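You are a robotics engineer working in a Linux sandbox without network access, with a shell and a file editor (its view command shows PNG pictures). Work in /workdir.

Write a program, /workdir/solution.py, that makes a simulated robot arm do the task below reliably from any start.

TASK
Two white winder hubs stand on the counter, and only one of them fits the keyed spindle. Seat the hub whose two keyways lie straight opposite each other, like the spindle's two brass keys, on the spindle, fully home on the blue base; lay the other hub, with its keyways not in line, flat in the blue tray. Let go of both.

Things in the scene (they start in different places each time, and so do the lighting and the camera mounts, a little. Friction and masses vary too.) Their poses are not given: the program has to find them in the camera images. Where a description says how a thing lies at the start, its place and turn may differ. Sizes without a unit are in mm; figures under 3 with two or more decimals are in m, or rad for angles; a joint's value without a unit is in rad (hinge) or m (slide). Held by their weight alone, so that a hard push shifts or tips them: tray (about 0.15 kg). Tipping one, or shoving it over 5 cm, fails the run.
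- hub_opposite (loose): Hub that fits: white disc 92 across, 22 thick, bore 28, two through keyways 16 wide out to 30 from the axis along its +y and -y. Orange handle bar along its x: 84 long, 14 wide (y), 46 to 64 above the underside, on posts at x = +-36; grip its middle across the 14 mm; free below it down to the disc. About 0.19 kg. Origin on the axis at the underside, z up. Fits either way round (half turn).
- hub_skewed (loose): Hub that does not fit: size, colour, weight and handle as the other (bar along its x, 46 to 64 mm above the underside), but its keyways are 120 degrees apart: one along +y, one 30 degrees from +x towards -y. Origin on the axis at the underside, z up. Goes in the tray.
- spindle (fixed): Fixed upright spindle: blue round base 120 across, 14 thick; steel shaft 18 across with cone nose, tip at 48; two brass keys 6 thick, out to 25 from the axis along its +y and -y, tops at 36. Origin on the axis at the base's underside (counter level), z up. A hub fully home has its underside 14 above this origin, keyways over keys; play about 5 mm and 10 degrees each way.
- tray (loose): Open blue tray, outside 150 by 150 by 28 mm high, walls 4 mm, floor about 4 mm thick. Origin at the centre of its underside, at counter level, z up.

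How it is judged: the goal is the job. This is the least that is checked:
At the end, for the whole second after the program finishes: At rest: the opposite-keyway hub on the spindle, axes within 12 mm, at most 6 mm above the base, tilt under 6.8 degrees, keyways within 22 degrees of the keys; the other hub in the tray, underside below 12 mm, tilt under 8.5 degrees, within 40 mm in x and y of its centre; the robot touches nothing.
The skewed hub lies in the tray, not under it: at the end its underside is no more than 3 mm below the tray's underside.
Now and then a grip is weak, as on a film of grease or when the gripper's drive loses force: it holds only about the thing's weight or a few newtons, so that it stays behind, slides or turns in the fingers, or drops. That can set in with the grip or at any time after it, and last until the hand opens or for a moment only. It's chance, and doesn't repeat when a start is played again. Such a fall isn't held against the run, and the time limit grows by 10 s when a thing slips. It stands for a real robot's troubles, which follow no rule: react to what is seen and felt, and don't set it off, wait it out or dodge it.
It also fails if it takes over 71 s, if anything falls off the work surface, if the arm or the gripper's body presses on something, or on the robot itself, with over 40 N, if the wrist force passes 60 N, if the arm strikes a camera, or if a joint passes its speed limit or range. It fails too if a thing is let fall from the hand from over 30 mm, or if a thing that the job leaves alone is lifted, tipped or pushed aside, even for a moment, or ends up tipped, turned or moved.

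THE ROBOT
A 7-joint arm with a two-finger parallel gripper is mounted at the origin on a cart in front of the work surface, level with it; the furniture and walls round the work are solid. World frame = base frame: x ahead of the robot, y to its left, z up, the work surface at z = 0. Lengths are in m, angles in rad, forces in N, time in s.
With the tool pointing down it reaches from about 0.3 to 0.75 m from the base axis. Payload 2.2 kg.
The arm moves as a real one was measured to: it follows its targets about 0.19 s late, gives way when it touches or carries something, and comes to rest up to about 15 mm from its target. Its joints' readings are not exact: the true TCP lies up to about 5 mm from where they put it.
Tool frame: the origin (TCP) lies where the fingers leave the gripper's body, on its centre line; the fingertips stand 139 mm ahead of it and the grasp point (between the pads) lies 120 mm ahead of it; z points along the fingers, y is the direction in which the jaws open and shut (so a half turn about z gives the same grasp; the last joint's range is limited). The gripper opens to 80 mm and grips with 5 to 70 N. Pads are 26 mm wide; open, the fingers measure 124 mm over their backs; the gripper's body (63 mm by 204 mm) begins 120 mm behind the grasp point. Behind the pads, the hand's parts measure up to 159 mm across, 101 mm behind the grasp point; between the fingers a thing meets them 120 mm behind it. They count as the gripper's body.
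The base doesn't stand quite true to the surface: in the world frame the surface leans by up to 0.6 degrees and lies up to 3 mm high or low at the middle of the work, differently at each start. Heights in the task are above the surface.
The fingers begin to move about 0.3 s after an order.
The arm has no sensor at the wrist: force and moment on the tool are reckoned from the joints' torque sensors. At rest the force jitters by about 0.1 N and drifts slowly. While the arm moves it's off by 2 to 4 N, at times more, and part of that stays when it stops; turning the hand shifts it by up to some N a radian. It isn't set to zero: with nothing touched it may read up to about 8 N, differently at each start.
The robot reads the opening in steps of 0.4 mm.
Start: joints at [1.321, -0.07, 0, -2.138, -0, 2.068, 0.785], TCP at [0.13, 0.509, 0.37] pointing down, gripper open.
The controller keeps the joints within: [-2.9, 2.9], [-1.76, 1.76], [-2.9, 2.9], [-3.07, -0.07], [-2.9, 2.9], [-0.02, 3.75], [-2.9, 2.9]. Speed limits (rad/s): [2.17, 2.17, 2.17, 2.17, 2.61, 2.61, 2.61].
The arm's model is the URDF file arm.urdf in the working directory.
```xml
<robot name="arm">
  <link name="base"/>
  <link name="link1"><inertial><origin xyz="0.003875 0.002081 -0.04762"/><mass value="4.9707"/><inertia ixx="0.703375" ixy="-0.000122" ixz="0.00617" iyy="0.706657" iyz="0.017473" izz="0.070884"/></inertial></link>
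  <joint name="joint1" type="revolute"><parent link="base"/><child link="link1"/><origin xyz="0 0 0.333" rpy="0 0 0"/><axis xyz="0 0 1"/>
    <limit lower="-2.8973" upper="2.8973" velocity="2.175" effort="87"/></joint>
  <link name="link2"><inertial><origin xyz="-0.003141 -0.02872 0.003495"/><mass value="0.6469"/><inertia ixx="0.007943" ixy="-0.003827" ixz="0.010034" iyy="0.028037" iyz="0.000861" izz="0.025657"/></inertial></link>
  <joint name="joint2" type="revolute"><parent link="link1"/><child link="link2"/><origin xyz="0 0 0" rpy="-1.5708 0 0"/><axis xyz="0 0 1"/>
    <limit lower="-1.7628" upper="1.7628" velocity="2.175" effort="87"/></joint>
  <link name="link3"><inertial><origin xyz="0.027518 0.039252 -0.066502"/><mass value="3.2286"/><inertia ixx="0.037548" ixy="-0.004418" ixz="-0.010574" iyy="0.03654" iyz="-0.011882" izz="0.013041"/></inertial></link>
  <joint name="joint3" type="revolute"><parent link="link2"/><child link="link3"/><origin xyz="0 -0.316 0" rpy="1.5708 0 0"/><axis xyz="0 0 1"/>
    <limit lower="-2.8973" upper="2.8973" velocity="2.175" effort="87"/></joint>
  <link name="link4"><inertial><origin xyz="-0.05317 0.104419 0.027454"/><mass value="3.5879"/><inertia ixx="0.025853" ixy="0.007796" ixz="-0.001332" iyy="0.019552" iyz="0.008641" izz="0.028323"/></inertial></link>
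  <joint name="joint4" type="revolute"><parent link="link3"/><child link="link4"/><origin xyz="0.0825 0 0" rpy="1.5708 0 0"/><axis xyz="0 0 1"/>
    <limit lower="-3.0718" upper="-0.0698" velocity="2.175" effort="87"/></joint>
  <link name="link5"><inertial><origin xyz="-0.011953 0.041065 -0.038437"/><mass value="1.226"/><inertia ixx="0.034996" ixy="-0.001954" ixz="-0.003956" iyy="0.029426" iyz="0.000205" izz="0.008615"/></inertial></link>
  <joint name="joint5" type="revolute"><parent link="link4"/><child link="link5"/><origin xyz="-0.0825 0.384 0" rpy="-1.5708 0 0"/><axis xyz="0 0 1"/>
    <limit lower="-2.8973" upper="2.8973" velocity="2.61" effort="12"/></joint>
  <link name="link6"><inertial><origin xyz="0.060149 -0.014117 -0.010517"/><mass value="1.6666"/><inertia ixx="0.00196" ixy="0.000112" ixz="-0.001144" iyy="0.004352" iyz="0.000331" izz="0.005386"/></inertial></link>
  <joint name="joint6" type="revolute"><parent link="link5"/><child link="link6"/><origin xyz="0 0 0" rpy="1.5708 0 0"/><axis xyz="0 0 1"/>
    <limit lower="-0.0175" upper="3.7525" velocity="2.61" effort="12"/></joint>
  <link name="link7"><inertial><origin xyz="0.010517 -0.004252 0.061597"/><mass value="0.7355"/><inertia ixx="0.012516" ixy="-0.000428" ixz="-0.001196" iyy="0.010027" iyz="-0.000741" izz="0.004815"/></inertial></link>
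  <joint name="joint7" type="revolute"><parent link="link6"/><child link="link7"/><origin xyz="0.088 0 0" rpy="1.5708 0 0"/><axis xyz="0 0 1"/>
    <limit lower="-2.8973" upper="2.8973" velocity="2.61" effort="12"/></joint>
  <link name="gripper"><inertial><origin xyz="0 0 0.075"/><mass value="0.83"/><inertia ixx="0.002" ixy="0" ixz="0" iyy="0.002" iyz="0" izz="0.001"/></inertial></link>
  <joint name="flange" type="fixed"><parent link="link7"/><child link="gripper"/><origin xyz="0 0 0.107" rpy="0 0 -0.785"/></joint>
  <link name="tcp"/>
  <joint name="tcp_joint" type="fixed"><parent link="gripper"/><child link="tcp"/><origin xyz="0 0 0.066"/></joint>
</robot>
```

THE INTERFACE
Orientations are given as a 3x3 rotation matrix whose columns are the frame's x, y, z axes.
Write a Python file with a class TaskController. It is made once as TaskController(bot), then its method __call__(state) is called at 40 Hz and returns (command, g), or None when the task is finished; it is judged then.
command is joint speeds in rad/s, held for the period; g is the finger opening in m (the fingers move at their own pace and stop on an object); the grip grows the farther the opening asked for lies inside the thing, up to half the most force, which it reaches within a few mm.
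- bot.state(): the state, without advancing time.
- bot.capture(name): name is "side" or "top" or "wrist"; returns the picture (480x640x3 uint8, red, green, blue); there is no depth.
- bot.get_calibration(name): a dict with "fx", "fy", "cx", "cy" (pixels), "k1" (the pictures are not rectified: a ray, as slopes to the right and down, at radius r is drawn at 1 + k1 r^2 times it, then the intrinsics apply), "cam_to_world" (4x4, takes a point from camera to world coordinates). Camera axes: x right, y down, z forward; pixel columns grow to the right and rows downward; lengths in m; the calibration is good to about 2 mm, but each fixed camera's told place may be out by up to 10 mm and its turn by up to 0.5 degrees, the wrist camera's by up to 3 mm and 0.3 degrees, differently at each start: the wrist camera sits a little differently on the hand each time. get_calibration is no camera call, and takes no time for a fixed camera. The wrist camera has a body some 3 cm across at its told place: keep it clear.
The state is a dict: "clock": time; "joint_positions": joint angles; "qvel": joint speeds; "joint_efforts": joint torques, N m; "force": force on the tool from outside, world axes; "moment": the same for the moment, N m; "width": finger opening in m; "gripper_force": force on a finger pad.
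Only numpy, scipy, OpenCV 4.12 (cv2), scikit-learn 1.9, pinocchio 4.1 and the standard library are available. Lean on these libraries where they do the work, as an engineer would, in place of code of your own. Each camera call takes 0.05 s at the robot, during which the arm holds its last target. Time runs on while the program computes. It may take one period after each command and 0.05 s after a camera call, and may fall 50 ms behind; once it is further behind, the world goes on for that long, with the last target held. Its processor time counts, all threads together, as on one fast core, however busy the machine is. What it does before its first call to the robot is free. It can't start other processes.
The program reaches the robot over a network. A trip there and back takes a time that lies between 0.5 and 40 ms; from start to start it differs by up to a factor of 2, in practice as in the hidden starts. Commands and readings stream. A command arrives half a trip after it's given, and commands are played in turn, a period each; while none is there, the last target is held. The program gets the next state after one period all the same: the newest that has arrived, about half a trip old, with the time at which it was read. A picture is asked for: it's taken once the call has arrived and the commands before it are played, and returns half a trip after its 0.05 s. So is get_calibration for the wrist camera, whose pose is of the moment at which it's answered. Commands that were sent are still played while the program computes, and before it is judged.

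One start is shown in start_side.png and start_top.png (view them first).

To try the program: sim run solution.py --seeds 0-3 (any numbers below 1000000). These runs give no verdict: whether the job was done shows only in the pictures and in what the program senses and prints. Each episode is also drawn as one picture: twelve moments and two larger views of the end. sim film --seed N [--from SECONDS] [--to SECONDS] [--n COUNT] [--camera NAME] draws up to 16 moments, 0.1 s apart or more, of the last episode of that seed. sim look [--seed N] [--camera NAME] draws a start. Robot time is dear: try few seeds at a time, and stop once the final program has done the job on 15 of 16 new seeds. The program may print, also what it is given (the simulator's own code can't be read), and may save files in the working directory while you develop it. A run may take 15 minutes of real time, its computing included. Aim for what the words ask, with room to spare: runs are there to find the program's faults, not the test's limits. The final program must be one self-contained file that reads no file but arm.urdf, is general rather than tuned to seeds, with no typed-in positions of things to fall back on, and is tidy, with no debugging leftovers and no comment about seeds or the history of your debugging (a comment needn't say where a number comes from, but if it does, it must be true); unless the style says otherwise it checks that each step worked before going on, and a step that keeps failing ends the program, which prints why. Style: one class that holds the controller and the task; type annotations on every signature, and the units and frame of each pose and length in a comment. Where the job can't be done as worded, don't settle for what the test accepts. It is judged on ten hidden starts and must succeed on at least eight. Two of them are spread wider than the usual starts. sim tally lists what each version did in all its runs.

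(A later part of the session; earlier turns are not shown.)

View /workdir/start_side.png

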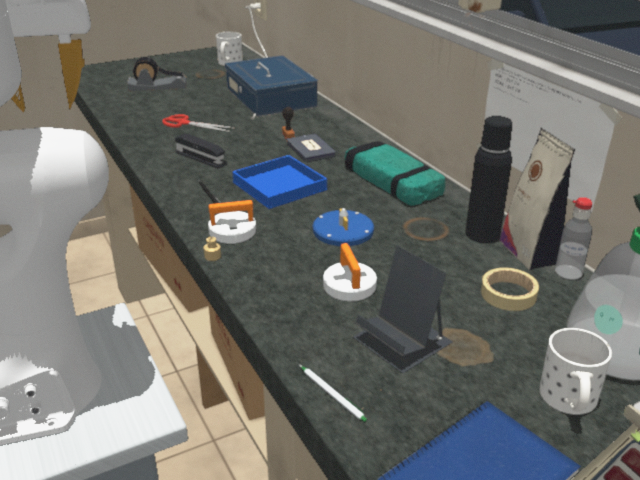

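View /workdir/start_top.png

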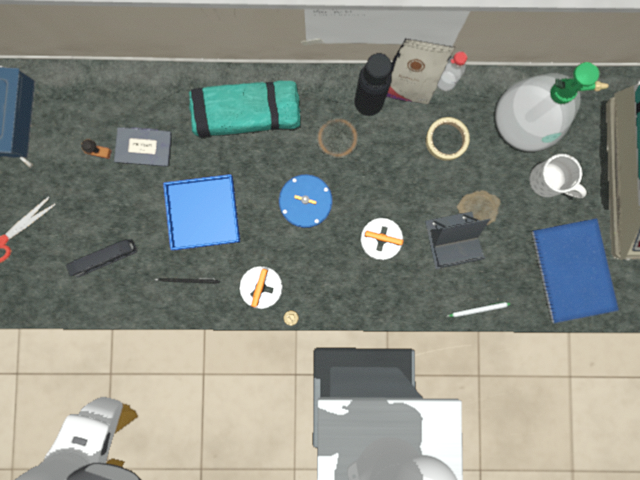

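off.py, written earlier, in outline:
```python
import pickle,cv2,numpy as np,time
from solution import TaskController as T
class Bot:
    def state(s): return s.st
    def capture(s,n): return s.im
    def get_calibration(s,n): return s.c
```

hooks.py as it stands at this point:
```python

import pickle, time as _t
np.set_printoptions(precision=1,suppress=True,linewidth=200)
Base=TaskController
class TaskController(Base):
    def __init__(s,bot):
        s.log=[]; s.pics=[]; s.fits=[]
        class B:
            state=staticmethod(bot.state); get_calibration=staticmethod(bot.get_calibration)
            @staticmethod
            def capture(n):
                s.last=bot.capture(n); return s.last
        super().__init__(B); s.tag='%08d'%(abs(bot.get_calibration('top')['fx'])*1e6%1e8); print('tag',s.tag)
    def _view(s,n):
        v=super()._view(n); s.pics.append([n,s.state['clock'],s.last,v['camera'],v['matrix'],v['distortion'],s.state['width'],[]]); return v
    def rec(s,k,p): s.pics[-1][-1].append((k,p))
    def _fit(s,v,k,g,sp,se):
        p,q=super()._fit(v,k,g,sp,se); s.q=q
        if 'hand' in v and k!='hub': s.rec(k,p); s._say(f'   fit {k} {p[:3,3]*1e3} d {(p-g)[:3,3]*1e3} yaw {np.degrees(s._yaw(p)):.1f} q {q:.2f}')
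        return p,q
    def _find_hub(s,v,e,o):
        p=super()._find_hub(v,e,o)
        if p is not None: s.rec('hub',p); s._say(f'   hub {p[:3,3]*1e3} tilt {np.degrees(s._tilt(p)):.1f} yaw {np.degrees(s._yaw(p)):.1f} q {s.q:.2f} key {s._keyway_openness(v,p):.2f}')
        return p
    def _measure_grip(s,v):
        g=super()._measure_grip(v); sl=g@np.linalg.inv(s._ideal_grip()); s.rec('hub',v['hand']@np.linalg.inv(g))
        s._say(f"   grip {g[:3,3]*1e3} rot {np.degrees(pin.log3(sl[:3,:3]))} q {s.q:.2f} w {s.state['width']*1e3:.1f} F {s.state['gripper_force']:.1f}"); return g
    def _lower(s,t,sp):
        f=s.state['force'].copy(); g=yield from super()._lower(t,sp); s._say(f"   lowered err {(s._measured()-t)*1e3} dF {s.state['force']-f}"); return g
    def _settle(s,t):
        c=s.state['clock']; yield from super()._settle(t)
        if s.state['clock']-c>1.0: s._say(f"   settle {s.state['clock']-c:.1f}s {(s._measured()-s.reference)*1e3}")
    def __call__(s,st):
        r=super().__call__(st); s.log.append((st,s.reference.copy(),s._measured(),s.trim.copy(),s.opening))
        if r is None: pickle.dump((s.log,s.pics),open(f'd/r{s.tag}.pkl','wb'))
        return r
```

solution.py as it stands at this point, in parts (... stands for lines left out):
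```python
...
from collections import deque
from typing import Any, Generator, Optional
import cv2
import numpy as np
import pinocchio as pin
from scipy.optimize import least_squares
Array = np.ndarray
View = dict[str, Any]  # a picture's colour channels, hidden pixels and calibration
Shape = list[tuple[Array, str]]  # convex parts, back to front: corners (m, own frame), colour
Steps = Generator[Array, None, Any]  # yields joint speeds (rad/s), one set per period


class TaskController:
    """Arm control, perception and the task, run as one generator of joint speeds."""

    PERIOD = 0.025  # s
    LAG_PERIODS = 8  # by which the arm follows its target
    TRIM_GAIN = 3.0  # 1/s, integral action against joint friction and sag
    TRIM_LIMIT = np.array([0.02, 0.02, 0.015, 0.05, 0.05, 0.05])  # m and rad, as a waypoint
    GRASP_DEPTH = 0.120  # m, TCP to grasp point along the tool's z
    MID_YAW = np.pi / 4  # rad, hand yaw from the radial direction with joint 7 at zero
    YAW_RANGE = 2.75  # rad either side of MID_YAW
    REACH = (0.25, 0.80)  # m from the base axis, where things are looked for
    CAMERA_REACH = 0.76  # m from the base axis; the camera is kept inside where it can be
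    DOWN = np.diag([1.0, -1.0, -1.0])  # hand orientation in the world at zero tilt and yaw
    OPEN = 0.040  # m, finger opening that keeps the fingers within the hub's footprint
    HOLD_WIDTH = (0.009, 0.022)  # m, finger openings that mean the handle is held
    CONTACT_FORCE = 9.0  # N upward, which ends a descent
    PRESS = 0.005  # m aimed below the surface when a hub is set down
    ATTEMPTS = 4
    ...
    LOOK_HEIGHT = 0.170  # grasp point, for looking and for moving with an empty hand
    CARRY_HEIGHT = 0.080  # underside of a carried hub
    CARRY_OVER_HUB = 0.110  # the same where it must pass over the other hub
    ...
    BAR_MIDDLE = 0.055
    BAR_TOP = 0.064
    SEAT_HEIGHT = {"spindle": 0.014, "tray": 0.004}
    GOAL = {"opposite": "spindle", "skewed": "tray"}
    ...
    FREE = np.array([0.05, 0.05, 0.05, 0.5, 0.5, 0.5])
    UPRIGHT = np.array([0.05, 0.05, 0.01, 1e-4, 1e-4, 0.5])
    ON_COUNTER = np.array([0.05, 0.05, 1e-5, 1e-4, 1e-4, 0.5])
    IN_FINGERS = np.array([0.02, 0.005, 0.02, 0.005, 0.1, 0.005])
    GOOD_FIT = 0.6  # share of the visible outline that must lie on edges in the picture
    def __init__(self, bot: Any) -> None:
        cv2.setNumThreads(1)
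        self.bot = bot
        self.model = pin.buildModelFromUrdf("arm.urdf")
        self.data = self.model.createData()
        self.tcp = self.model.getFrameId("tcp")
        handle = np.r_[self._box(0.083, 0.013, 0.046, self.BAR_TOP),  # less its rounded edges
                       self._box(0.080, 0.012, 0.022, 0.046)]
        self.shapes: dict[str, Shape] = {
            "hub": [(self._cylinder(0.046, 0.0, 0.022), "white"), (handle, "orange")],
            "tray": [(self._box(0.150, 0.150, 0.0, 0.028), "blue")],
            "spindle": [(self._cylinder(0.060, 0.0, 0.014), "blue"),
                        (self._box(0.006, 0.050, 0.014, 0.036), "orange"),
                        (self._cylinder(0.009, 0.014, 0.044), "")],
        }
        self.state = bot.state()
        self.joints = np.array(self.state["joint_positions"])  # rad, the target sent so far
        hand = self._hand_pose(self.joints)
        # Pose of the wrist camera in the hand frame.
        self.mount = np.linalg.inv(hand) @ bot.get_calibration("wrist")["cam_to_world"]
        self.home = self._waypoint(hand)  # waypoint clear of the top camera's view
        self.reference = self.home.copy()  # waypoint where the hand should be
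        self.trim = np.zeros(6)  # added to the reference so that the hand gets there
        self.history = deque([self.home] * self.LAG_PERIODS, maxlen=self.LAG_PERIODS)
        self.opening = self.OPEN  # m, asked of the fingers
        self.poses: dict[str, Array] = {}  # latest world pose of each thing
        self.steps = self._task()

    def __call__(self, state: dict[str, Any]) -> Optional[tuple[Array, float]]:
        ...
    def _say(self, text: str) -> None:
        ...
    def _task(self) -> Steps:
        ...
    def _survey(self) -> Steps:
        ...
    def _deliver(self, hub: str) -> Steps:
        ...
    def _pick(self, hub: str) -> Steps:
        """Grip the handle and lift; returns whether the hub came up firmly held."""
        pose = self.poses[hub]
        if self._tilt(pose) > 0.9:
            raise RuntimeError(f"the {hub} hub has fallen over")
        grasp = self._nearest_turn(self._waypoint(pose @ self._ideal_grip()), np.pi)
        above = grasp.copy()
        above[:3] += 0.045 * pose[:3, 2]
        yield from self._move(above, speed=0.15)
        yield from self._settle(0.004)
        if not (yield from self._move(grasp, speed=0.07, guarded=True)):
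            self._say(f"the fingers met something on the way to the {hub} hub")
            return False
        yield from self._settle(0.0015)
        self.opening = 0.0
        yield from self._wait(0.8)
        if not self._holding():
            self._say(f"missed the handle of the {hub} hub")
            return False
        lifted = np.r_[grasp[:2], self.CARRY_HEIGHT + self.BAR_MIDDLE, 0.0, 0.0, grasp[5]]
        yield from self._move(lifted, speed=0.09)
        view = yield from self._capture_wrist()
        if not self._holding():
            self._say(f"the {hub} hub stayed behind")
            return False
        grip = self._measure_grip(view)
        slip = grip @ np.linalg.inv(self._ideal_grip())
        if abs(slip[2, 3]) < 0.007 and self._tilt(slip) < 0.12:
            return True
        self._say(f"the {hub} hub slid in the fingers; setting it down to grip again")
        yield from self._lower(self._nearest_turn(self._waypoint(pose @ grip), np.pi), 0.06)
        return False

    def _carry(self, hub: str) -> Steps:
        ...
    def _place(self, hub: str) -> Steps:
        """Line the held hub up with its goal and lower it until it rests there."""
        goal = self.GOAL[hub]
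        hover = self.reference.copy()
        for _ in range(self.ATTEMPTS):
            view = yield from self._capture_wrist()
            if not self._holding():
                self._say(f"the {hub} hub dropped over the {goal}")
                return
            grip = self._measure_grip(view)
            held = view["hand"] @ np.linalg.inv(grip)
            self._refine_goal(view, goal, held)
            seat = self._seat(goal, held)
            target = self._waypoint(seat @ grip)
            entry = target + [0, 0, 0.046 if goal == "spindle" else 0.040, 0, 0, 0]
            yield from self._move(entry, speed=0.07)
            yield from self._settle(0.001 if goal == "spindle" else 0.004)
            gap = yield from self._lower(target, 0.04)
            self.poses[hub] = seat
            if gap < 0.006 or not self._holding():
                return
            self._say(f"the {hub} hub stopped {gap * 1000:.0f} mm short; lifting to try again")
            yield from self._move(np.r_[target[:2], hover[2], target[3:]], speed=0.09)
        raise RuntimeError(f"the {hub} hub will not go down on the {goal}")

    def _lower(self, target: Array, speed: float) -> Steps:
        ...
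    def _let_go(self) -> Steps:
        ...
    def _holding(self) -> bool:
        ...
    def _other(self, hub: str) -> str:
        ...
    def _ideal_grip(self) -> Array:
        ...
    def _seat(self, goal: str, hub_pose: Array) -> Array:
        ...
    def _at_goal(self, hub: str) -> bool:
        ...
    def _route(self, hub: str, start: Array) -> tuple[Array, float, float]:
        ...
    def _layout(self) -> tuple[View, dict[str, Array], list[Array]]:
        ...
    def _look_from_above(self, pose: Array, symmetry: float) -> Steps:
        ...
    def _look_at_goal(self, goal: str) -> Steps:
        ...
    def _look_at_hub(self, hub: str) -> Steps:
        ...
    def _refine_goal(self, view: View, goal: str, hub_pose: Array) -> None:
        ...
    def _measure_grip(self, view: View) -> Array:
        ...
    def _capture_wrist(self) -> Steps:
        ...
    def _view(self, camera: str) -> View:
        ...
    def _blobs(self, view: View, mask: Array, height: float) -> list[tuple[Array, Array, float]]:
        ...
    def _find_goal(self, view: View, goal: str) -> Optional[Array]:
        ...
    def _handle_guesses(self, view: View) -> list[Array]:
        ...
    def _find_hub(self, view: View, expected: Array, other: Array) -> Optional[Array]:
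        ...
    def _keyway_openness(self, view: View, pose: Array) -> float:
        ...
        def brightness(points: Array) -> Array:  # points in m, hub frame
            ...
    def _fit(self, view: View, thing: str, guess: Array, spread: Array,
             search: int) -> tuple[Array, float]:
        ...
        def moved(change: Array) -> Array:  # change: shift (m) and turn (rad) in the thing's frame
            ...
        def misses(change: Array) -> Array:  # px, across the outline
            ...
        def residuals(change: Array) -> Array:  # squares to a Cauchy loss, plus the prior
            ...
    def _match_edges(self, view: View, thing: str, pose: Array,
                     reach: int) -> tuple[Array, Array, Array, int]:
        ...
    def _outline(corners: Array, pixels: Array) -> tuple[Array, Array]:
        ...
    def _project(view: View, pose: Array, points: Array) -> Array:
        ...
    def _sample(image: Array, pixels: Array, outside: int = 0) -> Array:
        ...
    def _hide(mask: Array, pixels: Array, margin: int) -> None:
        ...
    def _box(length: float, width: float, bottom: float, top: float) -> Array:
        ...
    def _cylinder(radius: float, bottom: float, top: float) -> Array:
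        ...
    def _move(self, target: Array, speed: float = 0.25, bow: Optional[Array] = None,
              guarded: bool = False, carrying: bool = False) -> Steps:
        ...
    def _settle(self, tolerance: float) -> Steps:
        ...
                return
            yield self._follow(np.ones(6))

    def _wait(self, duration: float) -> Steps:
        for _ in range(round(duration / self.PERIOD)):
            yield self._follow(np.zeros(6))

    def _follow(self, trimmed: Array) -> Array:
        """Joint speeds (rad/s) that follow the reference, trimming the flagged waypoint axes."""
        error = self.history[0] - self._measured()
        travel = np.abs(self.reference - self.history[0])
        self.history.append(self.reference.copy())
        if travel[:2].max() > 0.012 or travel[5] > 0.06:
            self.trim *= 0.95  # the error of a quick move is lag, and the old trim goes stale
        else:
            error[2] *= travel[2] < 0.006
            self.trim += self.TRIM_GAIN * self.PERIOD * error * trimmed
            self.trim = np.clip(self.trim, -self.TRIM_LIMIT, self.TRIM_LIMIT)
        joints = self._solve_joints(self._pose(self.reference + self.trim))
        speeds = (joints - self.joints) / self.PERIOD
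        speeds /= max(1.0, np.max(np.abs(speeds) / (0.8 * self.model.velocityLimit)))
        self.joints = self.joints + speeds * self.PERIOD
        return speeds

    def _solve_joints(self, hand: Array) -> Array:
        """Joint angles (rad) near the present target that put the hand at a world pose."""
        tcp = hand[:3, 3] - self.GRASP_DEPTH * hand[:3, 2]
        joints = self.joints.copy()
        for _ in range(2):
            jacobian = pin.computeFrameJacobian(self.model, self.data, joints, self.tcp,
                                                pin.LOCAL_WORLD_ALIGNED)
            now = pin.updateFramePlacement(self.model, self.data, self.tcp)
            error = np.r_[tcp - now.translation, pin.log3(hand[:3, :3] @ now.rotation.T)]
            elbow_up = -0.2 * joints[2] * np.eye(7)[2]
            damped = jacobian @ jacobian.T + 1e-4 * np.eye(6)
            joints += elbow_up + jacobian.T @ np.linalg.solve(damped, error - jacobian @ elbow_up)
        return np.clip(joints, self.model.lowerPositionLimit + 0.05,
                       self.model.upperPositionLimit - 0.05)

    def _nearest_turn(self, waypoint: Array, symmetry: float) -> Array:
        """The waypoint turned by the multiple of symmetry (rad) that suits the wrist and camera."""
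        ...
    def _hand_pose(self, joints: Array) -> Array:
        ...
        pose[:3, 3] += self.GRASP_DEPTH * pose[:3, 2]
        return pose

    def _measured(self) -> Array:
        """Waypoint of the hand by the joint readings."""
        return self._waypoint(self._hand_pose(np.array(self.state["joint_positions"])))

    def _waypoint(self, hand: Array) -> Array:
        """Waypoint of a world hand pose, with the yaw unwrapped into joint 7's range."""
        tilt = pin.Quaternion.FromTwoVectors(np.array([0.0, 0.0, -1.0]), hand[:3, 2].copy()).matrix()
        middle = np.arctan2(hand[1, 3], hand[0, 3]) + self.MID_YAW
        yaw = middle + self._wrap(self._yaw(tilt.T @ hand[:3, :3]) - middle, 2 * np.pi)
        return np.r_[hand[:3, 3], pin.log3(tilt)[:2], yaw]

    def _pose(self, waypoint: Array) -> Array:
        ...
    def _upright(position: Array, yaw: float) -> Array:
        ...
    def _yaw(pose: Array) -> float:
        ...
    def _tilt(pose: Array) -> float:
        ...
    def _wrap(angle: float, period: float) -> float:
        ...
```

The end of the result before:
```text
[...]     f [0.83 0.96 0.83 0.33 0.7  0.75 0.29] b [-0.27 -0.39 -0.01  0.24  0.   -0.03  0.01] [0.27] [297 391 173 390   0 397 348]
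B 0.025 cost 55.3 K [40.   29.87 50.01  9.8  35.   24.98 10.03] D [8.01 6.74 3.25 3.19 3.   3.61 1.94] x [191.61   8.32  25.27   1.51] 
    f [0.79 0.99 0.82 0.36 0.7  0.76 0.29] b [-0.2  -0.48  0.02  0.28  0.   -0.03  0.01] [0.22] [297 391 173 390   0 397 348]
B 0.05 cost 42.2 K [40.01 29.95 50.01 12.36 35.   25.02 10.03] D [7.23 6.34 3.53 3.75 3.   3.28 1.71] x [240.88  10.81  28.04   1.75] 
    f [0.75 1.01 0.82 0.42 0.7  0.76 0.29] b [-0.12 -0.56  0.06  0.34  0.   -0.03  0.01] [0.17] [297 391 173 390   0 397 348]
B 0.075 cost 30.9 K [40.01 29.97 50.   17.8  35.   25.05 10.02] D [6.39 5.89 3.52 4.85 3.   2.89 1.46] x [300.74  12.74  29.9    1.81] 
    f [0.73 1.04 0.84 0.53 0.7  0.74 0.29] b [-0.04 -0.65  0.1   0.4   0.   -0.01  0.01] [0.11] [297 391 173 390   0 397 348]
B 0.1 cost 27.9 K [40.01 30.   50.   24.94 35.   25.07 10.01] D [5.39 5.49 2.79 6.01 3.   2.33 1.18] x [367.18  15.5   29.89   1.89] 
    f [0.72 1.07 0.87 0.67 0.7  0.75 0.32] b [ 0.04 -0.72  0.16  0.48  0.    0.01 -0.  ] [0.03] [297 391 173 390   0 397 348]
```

```bash
cd /workdir; python3 - <<'E'
s=open('solution.py').read()
a=s.index('    def _follow('); b=s.index('    def _solve_joints(')
s=s[:a]+'''    def _follow(self, trimmed: Array) -> Array:
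        """Joint speeds (rad/s) that follow the reference, trimming the flagged waypoint axes."""
        due_waypoint, due_joints = self.history[0]
        planned = self._solve_joints(self._pose(self.reference), self.history[-1][1])
        rates = (planned - self.history[-1][1]) / self.PERIOD
        self.history.append((self.reference.copy(), planned))
        travel = np.abs(self.reference - due_waypoint)
        if travel[:2].max() < 0.006 and travel[5] < 0.03:  # a quick move's error is mostly lag
            error = (due_waypoint - self._measured()) * trimmed
            error[2] *= travel[2] < 0.004
            self.trim = np.clip(self.trim + self.TRIM_GAIN * self.PERIOD * error,
                                -self.TRIM_LIMIT, self.TRIM_LIMIT)
        # Each joint is a spring with drag and friction: lead it by the stretch that these take.
        jacobian = pin.computeFrameJacobian(self.model, self.data, planned, self.tcp,
                                            pin.LOCAL_WORLD_ALIGNED)
        stiffness = np.diag(self.JOINT_STIFFNESS) + jacobian.T * self.TOOL_STIFFNESS @ jacobian
        damping = np.diag(self.JOINT_DAMPING) + jacobian.T * self.TOOL_DAMPING @ jacobian
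        heading = np.tanh(rates / self.V0 + (due_joints - self.state["joint_positions"]) / self.E0)
        self.friction += self.AL * (self.FC * self.JOINT_FRICTION * heading - self.friction)
        lead = np.linalg.solve(stiffness, self.DC * damping @ rates + self.friction)
        joints = self._solve_joints(self._pose(self.reference + self.trim), planned) + lead
        joints = np.clip(joints, self.model.lowerPositionLimit + 0.05,
                         self.model.upperPositionLimit - 0.05)
        limit = 0.85 * self.model.velocityLimit
        speeds = np.clip((joints - self.joints) / self.PERIOD, -limit, limit)
        self.joints = self.joints + speeds * self.PERIOD
        return speeds

'''+s[b:]
s=s.replace('''hand: Array) -> Array:
        """Joint angles (rad) near the present target that''','''hand: Array, near: Array) -> Array:
        """Joint angles (rad) near the given ones that''').replace("        joints = self.joints.copy()\n","        joints = near.copy()\n")
s=s.replace('''        return np.clip(joints, self.model.lowerPositionLimit + 0.05,
                       self.model.upperPositionLimit - 0.05)
''','        return joints\n')
s=s.replace('''        self.history = deque([self.home] * self.LAG_PERIODS, maxlen=self.LAG_PERIODS)
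''','''        self.friction = np.zeros(7)  # N m, the joint friction being made up for
        # The latest references, as waypoints and as joint angles (rad).
        self.history = deque([(self.home, self.joints)] * self.LAG_PERIODS, self.LAG_PERIODS)
''')
s=s.replace('''    LAG_PERIODS = 8  # by which the arm follows its target
    TRIM_GAIN = 3.0  # 1/s, integral action against joint friction and sag
''','''    V0, E0, AL, FC, DC = 0.01, 0.003, 0.5, 0.85, 1.0
    LAG_PERIODS = 5  # by which the arm follows the reference
    # A model of the arm's servo, fitted to logged moves; tool values are along and about x, y, z.
    JOINT_STIFFNESS = np.array([40.0, 30.0, 50.0, 25.0, 35.0, 25.0, 10.0])  # N m/rad
    JOINT_DAMPING = np.array([5.3, 5.5, 5.0, 6.0, 3.0, 1.8, 1.1])  # N m s/rad
    JOINT_FRICTION = np.array([0.71, 1.08, 0.7, 0.67, 0.6, 0.77, 0.32])  # N m
    TOOL_STIFFNESS = np.repeat([380.0, 15.0], 3)  # N/m, N m/rad
    TOOL_DAMPING = np.repeat([30.0, 1.9], 3)  # N s/m, N m s/rad
    TRIM_GAIN = 2.0  # 1/s, integral action against sag and the model's errors
''')
open('solution.py','w').write(s)
E
sed -i "s/abs(bot.get_calibration('top')\['fx'\])\*1e6%1e8/abs(bot.get_calibration('top')['cam_to_world'][0,3])*1e8%1e8/" hooks.py
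cat > armsim.py <<'E'
import numpy as np,pinocchio as pin,sys
from multiprocessing import Pool
from off import b,T
def run(a):
    par,seed=a; rg=np.random.default_rng(seed); c=T(b)
    for k,v in par.items(): setattr(c,k,v)
    m=c.model; d=m.createData(); h=.005
    r=np.array([[.45,.2],[.62,.03],[.7,.1],[.5,.42],[.4,0]])[seed%5]
    w=np.r_[r[0]-.1*np.sign(r[0]-.5),r[1]+.1,.135,0,0,.3]; q=np.array([.2,.3,0,-2,0,2.3,.7])
    for i in range(20): q=c._solve_joints(c._pose(w),q)
    c.reference=w.copy(); c.joints=q.copy(); c.history.extend([(w,q.copy())]*10); v=np.zeros(7)
    f=c.JOINT_FRICTION*rg.uniform(.75,1.3,7); buf=[q.copy()]*int(rg.integers(20,25)); qt=q.copy(); rec=[]; mark={}
    def seq():
        hv=np.r_[r,.135,0,0,rg.uniform(-.5,1)]
        yield from c._move(hv,speed=.16); yield from c._wait(.4)
        tg=hv+[*rg.uniform(-.002,.002,2),-.066,0,0,0]
        yield from c._move(tg+[0,0,.046,0,0,0],speed=.05); n=len(rec); yield from c._settle(.0015); mark['s']=(len(rec)-n)/40; mark['n']=len(rec); mark['t']=tg
        yield from c._move(tg,speed=.04,guarded=True); yield from c._wait(.4)
    c.state=dict(joint_positions=q.copy(),qvel=v,force=np.zeros(3)); fr=np.zeros(7)
    for u in seq():
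        J=pin.computeFrameJacobian(m,d,q,c.tcp,pin.LOCAL_WORLD_ALIGNED)
        K=np.diag(c.JOINT_STIFFNESS)+J.T*c.TOOL_STIFFNESS@J; D=np.diag(c.JOINT_DAMPING)+J.T*c.TOOL_DAMPING@J
        M=pin.crba(m,d,q); M=np.triu(M)+np.triu(M,1).T+.05*np.eye(7); A=np.linalg.inv(M+h*D)
        for i in range(5):
            qt=qt+u*h; buf.append(qt); x=buf.pop(0)
            vn=A@(M@v+h*(K@(x-q)+J[2]*-2.5+fr))
            for it in range(4):
                for j in range(7):
                    nf=min(max(fr[j]-vn[j]/(h*A[j,j]),-f[j]),f[j]); vn+=A[:,j]*h*(nf-fr[j]); fr[j]=nf
            v=vn; q=q+h*v
        c.state=dict(joint_positions=q.copy(),qvel=v,force=np.zeros(3)); rec.append(c._measured())
    e=np.array(rec[mark['n']:])-mark['t']; e=e[e[:,2]<.036]
    return np.hypot(e[:,0],e[:,1]).max()*1e3,mark['s'],abs(e[-1,2])*1e3,abs(e[:,3:]).max()*1e3
if __name__=='__main__':
  np.set_printoptions(precision=2)
  with Pool(4) as P:
    for par in eval(sys.argv[1]):
        r=np.array(P.map(run,[(par,s) for s in range(20)])); print(par,r.mean(0),r.max(0),flush=True)
E
OMP_NUM_THREADS=1 python3 armsim.py "[{},dict(FC=0,DC=0),dict(FC=.7),dict(FC=1),dict(E0=.0015),dict(E0=.006),dict(E0=.012),dict(V0=.003),dict(V0=.03),dict(TRIM_GAIN=1),dict(TRIM_GAIN=3),dict(DC=.6),dict(AL=.25)]"
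```

```text
{} [1.89 0.8  0.68 4.54] [4.29 1.3  2.1  8.22]
{'FC': 0, 'DC': 0} [2.18 1.16 1.72 5.83] [ 4.06  2.    6.5  10.62]
{'FC': 0.7} [2.2  0.98 0.86 4.89] [5.4  1.62 2.58 9.35]
{'FC': 1} [1.58 0.68 0.99 4.59] [3.32 1.12 2.49 7.42]
{'E0': 0.0015} [1.69 0.76 0.87 4.34] [3.87 1.23 2.37 7.78]
{'E0': 0.006} [2.03 0.84 0.77 4.68] [4.73 1.48 2.42 8.95]
{'E0': 0.012} [2.47 1.07 1.13 5.4 ] [ 7.02  2.    3.86 11.42]
{'V0': 0.003} [1.96 0.82 0.86 4.63] [4.46 1.32 2.1  8.16]
{'V0': 0.03} [1.8  0.81 0.82 4.74] [4.03 1.35 1.84 8.44]
{'TRIM_GAIN': 1} [1.7  0.93 0.74 4.49] [2.68 1.52 1.69 8.1 ]
{'TRIM_GAIN': 3} [2.17 0.91 0.63 5.21] [4.16 1.2  2.17 9.66]
{'DC': 0.6} [1.53 0.82 0.52 3.8 ] [4.25 1.35 1.85 7.15]
{'AL': 0.25} [1.95 0.87 0.53 4.68] [3.97 1.32 1.66 8.08]
```

```bash
cd /workdir; OMP_NUM_THREADS=1 python3 armsim.py "[dict(FC=fc,E0=e0,DC=dc,TRIM_GAIN=g,LAG_PERIODS=l,V0=v0) for fc in (1,1.2) for e0 in (.002,) for dc,l in ((1,5),(.7,5),(.7,6),(.5,7)) for g in (.7,1.5) for v0 in (.02,.06)]"
```

```text
{'FC': 1, 'E0': 0.002, 'DC': 1, 'TRIM_GAIN': 0.7, 'LAG_PERIODS': 5, 'V0': 0.02} [1.3  1.01 0.95 5.13] [2.48 1.73 1.5  8.53]
{'FC': 1, 'E0': 0.002, 'DC': 1, 'TRIM_GAIN': 0.7, 'LAG_PERIODS': 5, 'V0': 0.06} [1.97 1.12 1.11 7.05] [ 3.99  1.95  2.11 12.65]
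{'FC': 1, 'E0': 0.002, 'DC': 1, 'TRIM_GAIN': 1.5, 'LAG_PERIODS': 5, 'V0': 0.02} [1.22 0.66 0.78 4.23] [2.77 1.2  1.67 7.27]
{'FC': 1, 'E0': 0.002, 'DC': 1, 'TRIM_GAIN': 1.5, 'LAG_PERIODS': 5, 'V0': 0.06} [1.44 0.72 0.62 5.17] [ 3.14  1.1   1.42 12.04]
{'FC': 1, 'E0': 0.002, 'DC': 0.7, 'TRIM_GAIN': 0.7, 'LAG_PERIODS': 5, 'V0': 0.02} [1.33 1.12 1.17 4.67] [2.32 1.77 1.63 7.57]
{'FC': 1, 'E0': 0.002, 'DC': 0.7, 'TRIM_GAIN': 0.7, 'LAG_PERIODS': 5, 'V0': 0.06} [1.61 1.2  1.28 5.33] [2.58 2.   1.78 7.88]
{'FC': 1, 'E0': 0.002, 'DC': 0.7, 'TRIM_GAIN': 1.5, 'LAG_PERIODS': 5, 'V0': 0.02} [1.15 0.68 0.68 4.05] [2.24 1.02 1.24 6.42]
{'FC': 1, 'E0': 0.002, 'DC': 0.7, 'TRIM_GAIN': 1.5, 'LAG_PERIODS': 5, 'V0': 0.06} [1.31 0.77 0.57 4.35] [2.38 1.27 1.2  7.37]
{'FC': 1, 'E0': 0.002, 'DC': 0.7, 'TRIM_GAIN': 0.7, 'LAG_PERIODS': 6, 'V0': 0.02} [1.33 1.12 1.17 4.67] [2.32 1.77 1.63 7.57]
{'FC': 1, 'E0': 0.002, 'DC': 0.7, 'TRIM_GAIN': 0.7, 'LAG_PERIODS': 6, 'V0': 0.06} [1.61 1.2  1.28 5.33] [2.58 2.   1.78 7.88]
{'FC': 1, 'E0': 0.002, 'DC': 0.7, 'TRIM_GAIN': 1.5, 'LAG_PERIODS': 6, 'V0': 0.02} [1.15 0.68 0.68 4.05] [2.24 1.02 1.24 6.42]
{'FC': 1, 'E0': 0.002, 'DC': 0.7, 'TRIM_GAIN': 1.5, 'LAG_PERIODS': 6, 'V0': 0.06} [1.31 0.77 0.57 4.35] [2.38 1.27 1.2  7.37]
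{'FC': 1, 'E0': 0.002, 'DC': 0.5, 'TRIM_GAIN': 0.7, 'LAG_PERIODS': 7, 'V0': 0.02} [1.34 1.17 1.37 4.49] [2.43 1.82 1.74 7.17]
{'FC': 1, 'E0': 0.002, 'DC': 0.5, 'TRIM_GAIN': 0.7, 'LAG_PERIODS': 7, 'V0': 0.06} [1.4  1.29 1.32 4.84] [2.24 1.98 2.23 8.02]
{'FC': 1, 'E0': 0.002, 'DC': 0.5, 'TRIM_GAIN': 1.5, 'LAG_PERIODS': 7, 'V0': 0.02} [1.15 0.72 0.61 4.05] [2.16 1.1  1.4  7.21]
{'FC': 1, 'E0': 0.002, 'DC': 0.5, 'TRIM_GAIN': 1.5, 'LAG_PERIODS': 7, 'V0': 0.06} [1.25 0.79 0.61 4.27] [2.34 1.4  1.35 7.67]
{'FC': 1.2, 'E0': 0.002, 'DC': 1, 'TRIM_GAIN': 0.7, 'LAG_PERIODS': 5, 'V0': 0.02} [1.46 0.62 0.97 5.67] [ 2.58  0.75  2.11 11.2 ]
{'FC': 1.2, 'E0': 0.002, 'DC': 1, 'TRIM_GAIN': 0.7, 'LAG_PERIODS': 5, 'V0': 0.06} [2.83 0.86 1.33 9.7 ] [ 4.2   1.62  3.6  17.56]
{'FC': 1.2, 'E0': 0.002, 'DC': 1, 'TRIM_GAIN': 1.5, 'LAG_PERIODS': 5, 'V0': 0.02} [1.33 0.58 1.22 4.63] [2.63 0.9  2.7  9.01]
{'FC': 1.2, 'E0': 0.002, 'DC': 1, 'TRIM_GAIN': 1.5, 'LAG_PERIODS': 5, 'V0': 0.06} [2.06 0.65 0.76 7.53] [ 3.27  0.88  2.09 14.86]
{'FC': 1.2, 'E0': 0.002, 'DC': 0.7, 'TRIM_GAIN': 0.7, 'LAG_PERIODS': 5, 'V0': 0.02} [1.32 0.82 0.85 5.08] [1.91 1.68 1.9  7.91]
{'FC': 1.2, 'E0': 0.002, 'DC': 0.7, 'TRIM_GAIN': 0.7, 'LAG_PERIODS': 5, 'V0': 0.06} [2.06 0.97 1.21 7.27] [ 3.65  1.62  3.82 15.03]
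{'FC': 1.2, 'E0': 0.002, 'DC': 0.7, 'TRIM_GAIN': 1.5, 'LAG_PERIODS': 5, 'V0': 0.02} [1.23 0.61 0.85 4.54] [2.04 0.9  2.3  8.84]
{'FC': 1.2, 'E0': 0.002, 'DC': 0.7, 'TRIM_GAIN': 1.5, 'LAG_PERIODS': 5, 'V0': 0.06} [1.56 0.67 0.78 5.73] [2.97 0.95 1.57 9.56]
{'FC': 1.2, 'E0': 0.002, 'DC': 0.7, 'TRIM_GAIN': 0.7, 'LAG_PERIODS': 6, 'V0': 0.02} [1.32 0.82 0.85 5.08] [1.91 1.68 1.9  7.91]
{'FC': 1.2, 'E0': 0.002, 'DC': 0.7, 'TRIM_GAIN': 0.7, 'LAG_PERIODS': 6, 'V0': 0.06} [2.06 0.97 1.21 7.27] [ 3.65  1.62  3.82 15.03]
{'FC': 1.2, 'E0': 0.002, 'DC': 0.7, 'TRIM_GAIN': 1.5, 'LAG_PERIODS': 6, 'V0': 0.02} [1.23 0.61 0.85 4.54] [2.04 0.9  2.3  8.84]
{'FC': 1.2, 'E0': 0.002, 'DC': 0.7, 'TRIM_GAIN': 1.5, 'LAG_PERIODS': 6, 'V0': 0.06} [1.56 0.67 0.78 5.73] [2.97 0.95 1.57 9.56]
{'FC': 1.2, 'E0': 0.002, 'DC': 0.5, 'TRIM_GAIN': 0.7, 'LAG_PERIODS': 7, 'V0': 0.02} [1.43 0.89 0.9  5.  ] [2.18 1.65 2.04 8.64]
{'FC': 1.2, 'E0': 0.002, 'DC': 0.5, 'TRIM_GAIN': 0.7, 'LAG_PERIODS': 7, 'V0': 0.06} [1.72 0.89 1.35 6.52] [ 3.23  1.62  2.73 13.39]
{'FC': 1.2, 'E0': 0.002, 'DC': 0.5, 'TRIM_GAIN': 1.5, 'LAG_PERIODS': 7, 'V0': 0.02} [1.31 0.62 0.84 4.47] [2.4  0.75 2.02 8.35]
{'FC': 1.2, 'E0': 0.002, 'DC': 0.5, 'TRIM_GAIN': 1.5, 'LAG_PERIODS': 7, 'V0': 0.06} [1.58 0.67 0.76 4.74] [2.56 0.97 1.32 9.31]
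```

```bash
cd /workdir; python3 - <<'E'
s=open('solution.py').read()
s=s.replace("    V0, E0, AL, FC, DC = 0.01, 0.003, 0.5, 0.85, 1.0\n","").replace("LAG_PERIODS = 5","LAG_PERIODS = 6").replace("TRIM_GAIN = 2.0","TRIM_GAIN = 1.5")
s=s.replace('''        heading = np.tanh(rates / self.V0 + (due_joints - self.state["joint_positions"]) / self.E0)
        self.friction += self.AL * (self.FC * self.JOINT_FRICTION * heading - self.friction)
        lead = np.linalg.solve(stiffness, self.DC * damping @ rates + self.friction)
''','''        heading = np.tanh(rates / 0.015 + (due_joints - self.state["joint_positions"]) / 0.002)
        self.friction += 0.5 * (self.JOINT_FRICTION * heading - self.friction)
        lead = np.linalg.solve(stiffness, 0.7 * damping @ rates + self.friction)
''')
s=s.replace("self._tilt(slip) < 0.12","self._tilt(slip) < 0.15").replace("yield from self._move(entry, speed=0.07)","yield from self._move(entry, speed=0.05)").replace('self._settle(0.001 if goal','self._settle(0.0015 if goal')
open('solution.py','w').write(s)
h=open('hooks.py').read()
h=h.replace("g=yield from super()._lower(t,sp); s._say(f\"   lowered","n=len(s.log); g=yield from super()._lower(t,sp); e=np.array([l[2]-t for l in s.log[n:]]); s._say(f\"   lowered swerve {np.hypot(e[:,0],e[:,1]).max()*1e3:.1f}")
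open('hooks.py','w').write(h)
E
cat solution.py hooks.py > dev.py; sim run dev.py --seeds 0; sim run dev.py --seeds 2-4
```

```text
seed 0: ran (33.79 s, 0.21 s of it while the program computed)
  peaks (forces smoothed over 0.04 s; joint_speed as a share of its limit): {'wrist_N': 6.83, 'joint_speed': 0.7}
  printed:
    tag 42086849
    [  2.3 s]    fit tray [552.7 416.5   9.2] d [-5.4 -7.   9.2] yaw 94.2 q 1.00
    [  4.3 s]    fit spindle [616.6  28.9   4.4] d [2.3 4.8 4.4] yaw 152.5 q 0.83
    [  5.8 s]    hub [409.8 132.3   2.5] tilt 0.2 yaw 139.7 q 0.99 key 0.97
    [  7.9 s]    hub [549.7 217.2   5.5] tilt 0.4 yaw 46.3 q 0.98 key 0.00
    [  8.7 s]    hub [549.7 217.3   5.4] tilt 0.5 yaw 46.3 q 0.95 key 0.00
    [ 10.2 s]    settle 1.1s [-0.6 -0.5  1.2 -1.9  0.1  1. ]
    [ 13.2 s]    grip [-0.4  1.8 57.7] rot [-0.2 -2.   0.1] q 0.90 w 11.9 F 35.0
    [ 15.0 s]    grip [-0.3  1.9 57.5] rot [-0.2 -1.7  0.1] q 0.92 w 11.9 F 35.0
    [ 15.0 s]    fit tray [552.1 416.8   9.2] d [-0.7  0.3 -0. ] yaw 94.3 q 1.00
    [ 17.4 s]    lowered swerve 1.0 err [ 0.8  0.6 -1.9  0.6 -1.9 -0.6] dF [ 1.1 -4.2  3.1]
    [ 19.5 s]    hub [552.4 416.   11.9] tilt 0.2 yaw 71.3 q 0.96 key 0.00
    [ 19.5 s]    fit tray [551.9 416.2   9.2] d [-0.2 -0.6 -0. ] yaw 94.2 q 1.00
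    [ 19.5 s] the skewed hub is in place
    [ 21.5 s]    hub [409.6 132.6   3.4] tilt 0.1 yaw 139.8 q 0.97 key 0.95
    [ 26.0 s]    grip [-2.3  1.5 56.9] rot [-0.1 -1.5  0. ] q 0.91 w 11.9 F 35.0
    [ 27.9 s]    grip [-2.4  1.5 57.2] rot [-0.1 -1.3 -0. ] q 0.91 w 11.9 F 35.0
    [ 27.9 s]    fit spindle [616.9  29.7   4.4] d [0.3 0.8 0. ] yaw 153.7 q 1.00
    [ 30.3 s]    lowered swerve 1.3 err [ 0.9 -0.6 -0.4 -1.  -1.8 -0.7] dF [ 0.9 -1.3  3. ]
    [ 32.4 s]    hub [618.5  27.6  19.3] tilt 0.6 yaw 152.7 q 0.96 key 0.32
    [ 32.4 s]    fit spindle [616.8  29.1   4.4] d [-0.1 -0.6  0. ] yaw 151.4 q 0.99
    [ 32.4 s] the opposite hub is in place
    [ 32.4 s] done: both hubs seen in place
seed 0 drawn, picture: /workdir/pics/film_5_0.png
1 run
seed 2: ran (33.02 s, 0.31 s of it while the program computed)
  peaks (forces smoothed over 0.04 s; joint_speed as a share of its limit): {'wrist_N': 7.24, 'joint_speed': 0.66}
  printed:
    tag 40282953
    [  2.2 s]    fit tray [538.2 350.8   4.3] d [-6.3 -9.2  4.3] yaw 82.4 q 1.00
    [  4.0 s]    fit spindle [617.9  47.7  -0.8] d [-5.6  4.  -0.8] yaw 157.3 q 0.86
    [  5.3 s]    hub [485.5 144.6  -0.4] tilt 0.6 yaw 160.2 q 0.97 key 1.00
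    [  6.6 s]    hub [379.8 232.5  -1.8] tilt 0.4 yaw 45.1 q 0.98 key 0.00
    [  8.0 s]    hub [485.7 144.2   0. ] tilt 0.6 yaw 160.4 q 0.98 key 1.00
    [ 12.6 s]    grip [ 1.5  1.7 58. ] rot [ 0.  -2.1  0. ] q 0.80 w 11.9 F 35.0
    [ 14.3 s]    grip [ 1.4  1.7 57.6] rot [ 0.  -2.   0.1] q 0.88 w 11.9 F 35.0
    [ 14.3 s]    fit spindle [618.1  48.1  -0.8] d [0.3 0.4 0. ] yaw 155.7 q 1.00
    [ 16.8 s]    lowered swerve 1.6 err [ 1.   0.7  1.   1.3 -2.9  1. ] dF [ 2.7 -1.5  2.3]
    [ 19.0 s]    hub [618.4  48.2  15.4] tilt 0.7 yaw 157.2 q 0.93 key 0.85
    [ 19.0 s]    fit spindle [618.3  47.4  -0.8] d [ 0.2 -0.6  0. ] yaw 157.8 q 0.99
    [ 19.0 s] the opposite hub is in place
    [ 20.6 s]    hub [380.1 232.7  -0.7] tilt 0.7 yaw 45.1 q 0.98 key 0.00
    [ 25.2 s]    grip [-0.2  1.5 57.4] rot [-0.3 -2.7  0.1] q 0.85 w 11.9 F 35.0
    [ 27.1 s]    grip [ 0.2  1.6 56.8] rot [-0.3 -2.   0.2] q 0.90 w 11.9 F 35.0
    [ 27.1 s]    fit tray [535.9 350.7   4.3] d [-2.3 -0.1 -0. ] yaw 82.4 q 1.00
    [ 29.4 s]    lowered swerve 1.2 err [ 0.6  1.  -2.   2.3 -1.  -0. ] dF [-1.9 -3.3  2.8]
    [ 31.6 s]    hub [536.9 350.4   7.1] tilt 0.1 yaw 37.1 q 0.96 key 0.00
    [ 31.6 s]    fit tray [536.1 350.5   4.3] d [ 0.2 -0.2  0. ] yaw 82.5 q 1.00
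    [ 31.6 s] the skewed hub is in place
    [ 31.6 s] done: both hubs seen in place
seed 3: ran (34.03 s, 0.23 s of it while the program computed)
  peaks (forces smoothed over 0.04 s; joint_speed as a share of its limit): {'wrist_N': 7.93, 'joint_speed': 0.7}
  printed:
    tag 40648405
    [  2.5 s]    fit tray [604.8 377.3   4.1] d [1.3 3.9 4.1] yaw 84.3 q 1.00
    [  4.2 s]    fit spindle [681.4  12.4   1.3] d [-3.2  0.9  1.3] yaw -175.2 q 0.97
    [  6.4 s]    hub [411.5 287.3  -1.5] tilt 0.7 yaw 122.0 q 0.99 key 0.00
    [  8.0 s]    hub [473.8 118.2  -1.6] tilt 0.1 yaw 167.9 q 0.98 key 1.00
    [  8.8 s]    hub [473.9 118.   -1.5] tilt 0.3 yaw 167.9 q 0.98 key 1.00
    [ 13.3 s]    grip [ 1.5  1.1 57.8] rot [ 0.  -1.3  0.1] q 0.92 w 11.9 F 35.0
    [ 15.3 s]    grip [ 1.7  1.  57.9] rot [-0.1 -0.9  0.2] q 0.92 w 11.9 F 35.0
    [ 15.3 s]    fit spindle [681.7  12.5   1.3] d [0.4 0.1 0. ] yaw -175.2 q 1.00
    [ 17.9 s]    lowered swerve 1.6 err [ 0.6  0.9 -0.2  1.4 -2.5 -0.8] dF [-0.8  2.2  1.9]
    [ 20.0 s]    hub [681.8  12.5  16.3] tilt 0.1 yaw 4.9 q 0.96 key 0.91
    [ 20.0 s]    fit spindle [681.5  12.3   1.3] d [-0.3 -0.2 -0. ] yaw -175.5 q 1.00
    [ 20.0 s] the opposite hub is in place
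    [ 22.1 s]    hub [411.5 287.3  -1.6] tilt 0.7 yaw 122.0 q 0.98 key 0.00
    [ 26.2 s]    grip [ 2.4  1.3 58.2] rot [-0.1 -0.4  0.1] q 0.96 w 11.9 F 35.0
    [ 28.0 s]    grip [ 2.2  1.3 57.8] rot [-0.  -0.4  0.1] q 0.92 w 11.9 F 35.0
    [ 28.0 s]    fit tray [603.4 377.8   4.1] d [-1.4  0.4 -0. ] yaw 84.4 q 1.00
    [ 30.4 s]    lowered swerve 1.6 err [ 0.3  0.8 -1.6  2.  -0.8  0.8] dF [-0.5 -0.4  2.8]
    [ 32.6 s]    hub [604.9 377.4   6.5] tilt 0.6 yaw 129.1 q 0.95 key 0.00
    [ 32.6 s]    fit tray [604.  376.8   4.1] d [ 0.6 -1.  -0. ] yaw 84.3 q 1.00
    [ 32.6 s] the skewed hub is in place
    [ 32.6 s] done: both hubs seen in place
seed 4: ran (37.01 s, 0.45 s of it while the program computed)
  peaks (forces smoothed over 0.04 s; joint_speed as a share of its limit): {'wrist_N': 3.55, 'joint_speed': 0.7}
  printed:
    tag 42631577
    [  2.0 s]    fit tray [429.9 448.7   4.1] d [ 7.4 -6.2  4.1] yaw 84.8 q 1.00
    [  4.0 s]    fit spindle [613.   59.3   1. ] d [ 1.2 -0.   1. ] yaw 156.7 q 0.83
    [  5.8 s]    hub [534.8 199.2   0.7] tilt 0.5 yaw 91.8 q 0.98 key 1.00
    [  8.8 s]    hub [456.   31.2   0.3] tilt 0.4 yaw 37.4 q 0.97 key 0.00
    [ 10.2 s]    hub [535.3 199.1   1.2] tilt 0.5 yaw 91.8 q 0.97 key 0.81
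    [ 14.7 s]    grip [-3.9  0.8 57.7] rot [-0.  -4.4  0. ] q 0.90 w 11.9 F 35.0
    [ 16.9 s]    grip [-4.1  0.9 57.8] rot [-0.  -4.7  0.1] q 0.89 w 11.9 F 35.0
    [ 16.9 s]    fit spindle [613.   59.4   1. ] d [0.  0.1 0. ] yaw 156.7 q 1.00
    [ 19.6 s]    lowered swerve 1.6 err [ 1.6  0.1  1.1  0.5 -3.4  0.8] dF [-1.7 -2.   4.5]
    [ 21.7 s]    hub [612.7  58.7  15.6] tilt 0.3 yaw 156.9 q 0.94 key 0.68
    [ 21.7 s]    fit spindle [613.1  58.9   1. ] d [ 0.  -0.5  0. ] yaw 156.8 q 1.00
    [ 21.7 s] the opposite hub is in place
    [ 23.3 s]    hub [456.   31.2  -0.2] tilt 0.3 yaw 37.4 q 0.98 key 0.00
    [ 27.8 s]    grip [-3.2  0.8 55.6] rot [-0.1 -7.3  0. ] q 0.86 w 11.9 F 35.0
    [ 31.0 s]    grip [-1.5  0.9 55.2] rot [-0.1 -4.2  0.1] q 0.89 w 11.9 F 35.0
    [ 31.0 s]    fit tray [429.9 448.5   4.1] d [-0.  -0.3 -0. ] yaw 84.8 q 1.00
    [ 33.4 s]    lowered swerve 1.7 err [ 0.5  1.1 -0.9  3.1 -1.6  0.5] dF [-1.  -1.   3.6]
    [ 35.6 s]    hub [429.6 447.2   6.1] tilt 0.4 yaw 39.8 q 0.97 key 0.00
    [ 35.6 s]    fit tray [429.8 448.    4.1] d [-0.2 -0.4  0. ] yaw 84.8 q 1.00
    [ 35.6 s] the skewed hub is in place
    [ 35.6 s] done: both hubs seen in place
seed 2 drawn, picture: /workdir/pics/film_8_2.png
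seed 3 drawn, picture: /workdir/pics/film_8_3.png
seed 4 drawn, picture: /workdir/pics/film_8_4.png
3 run
```

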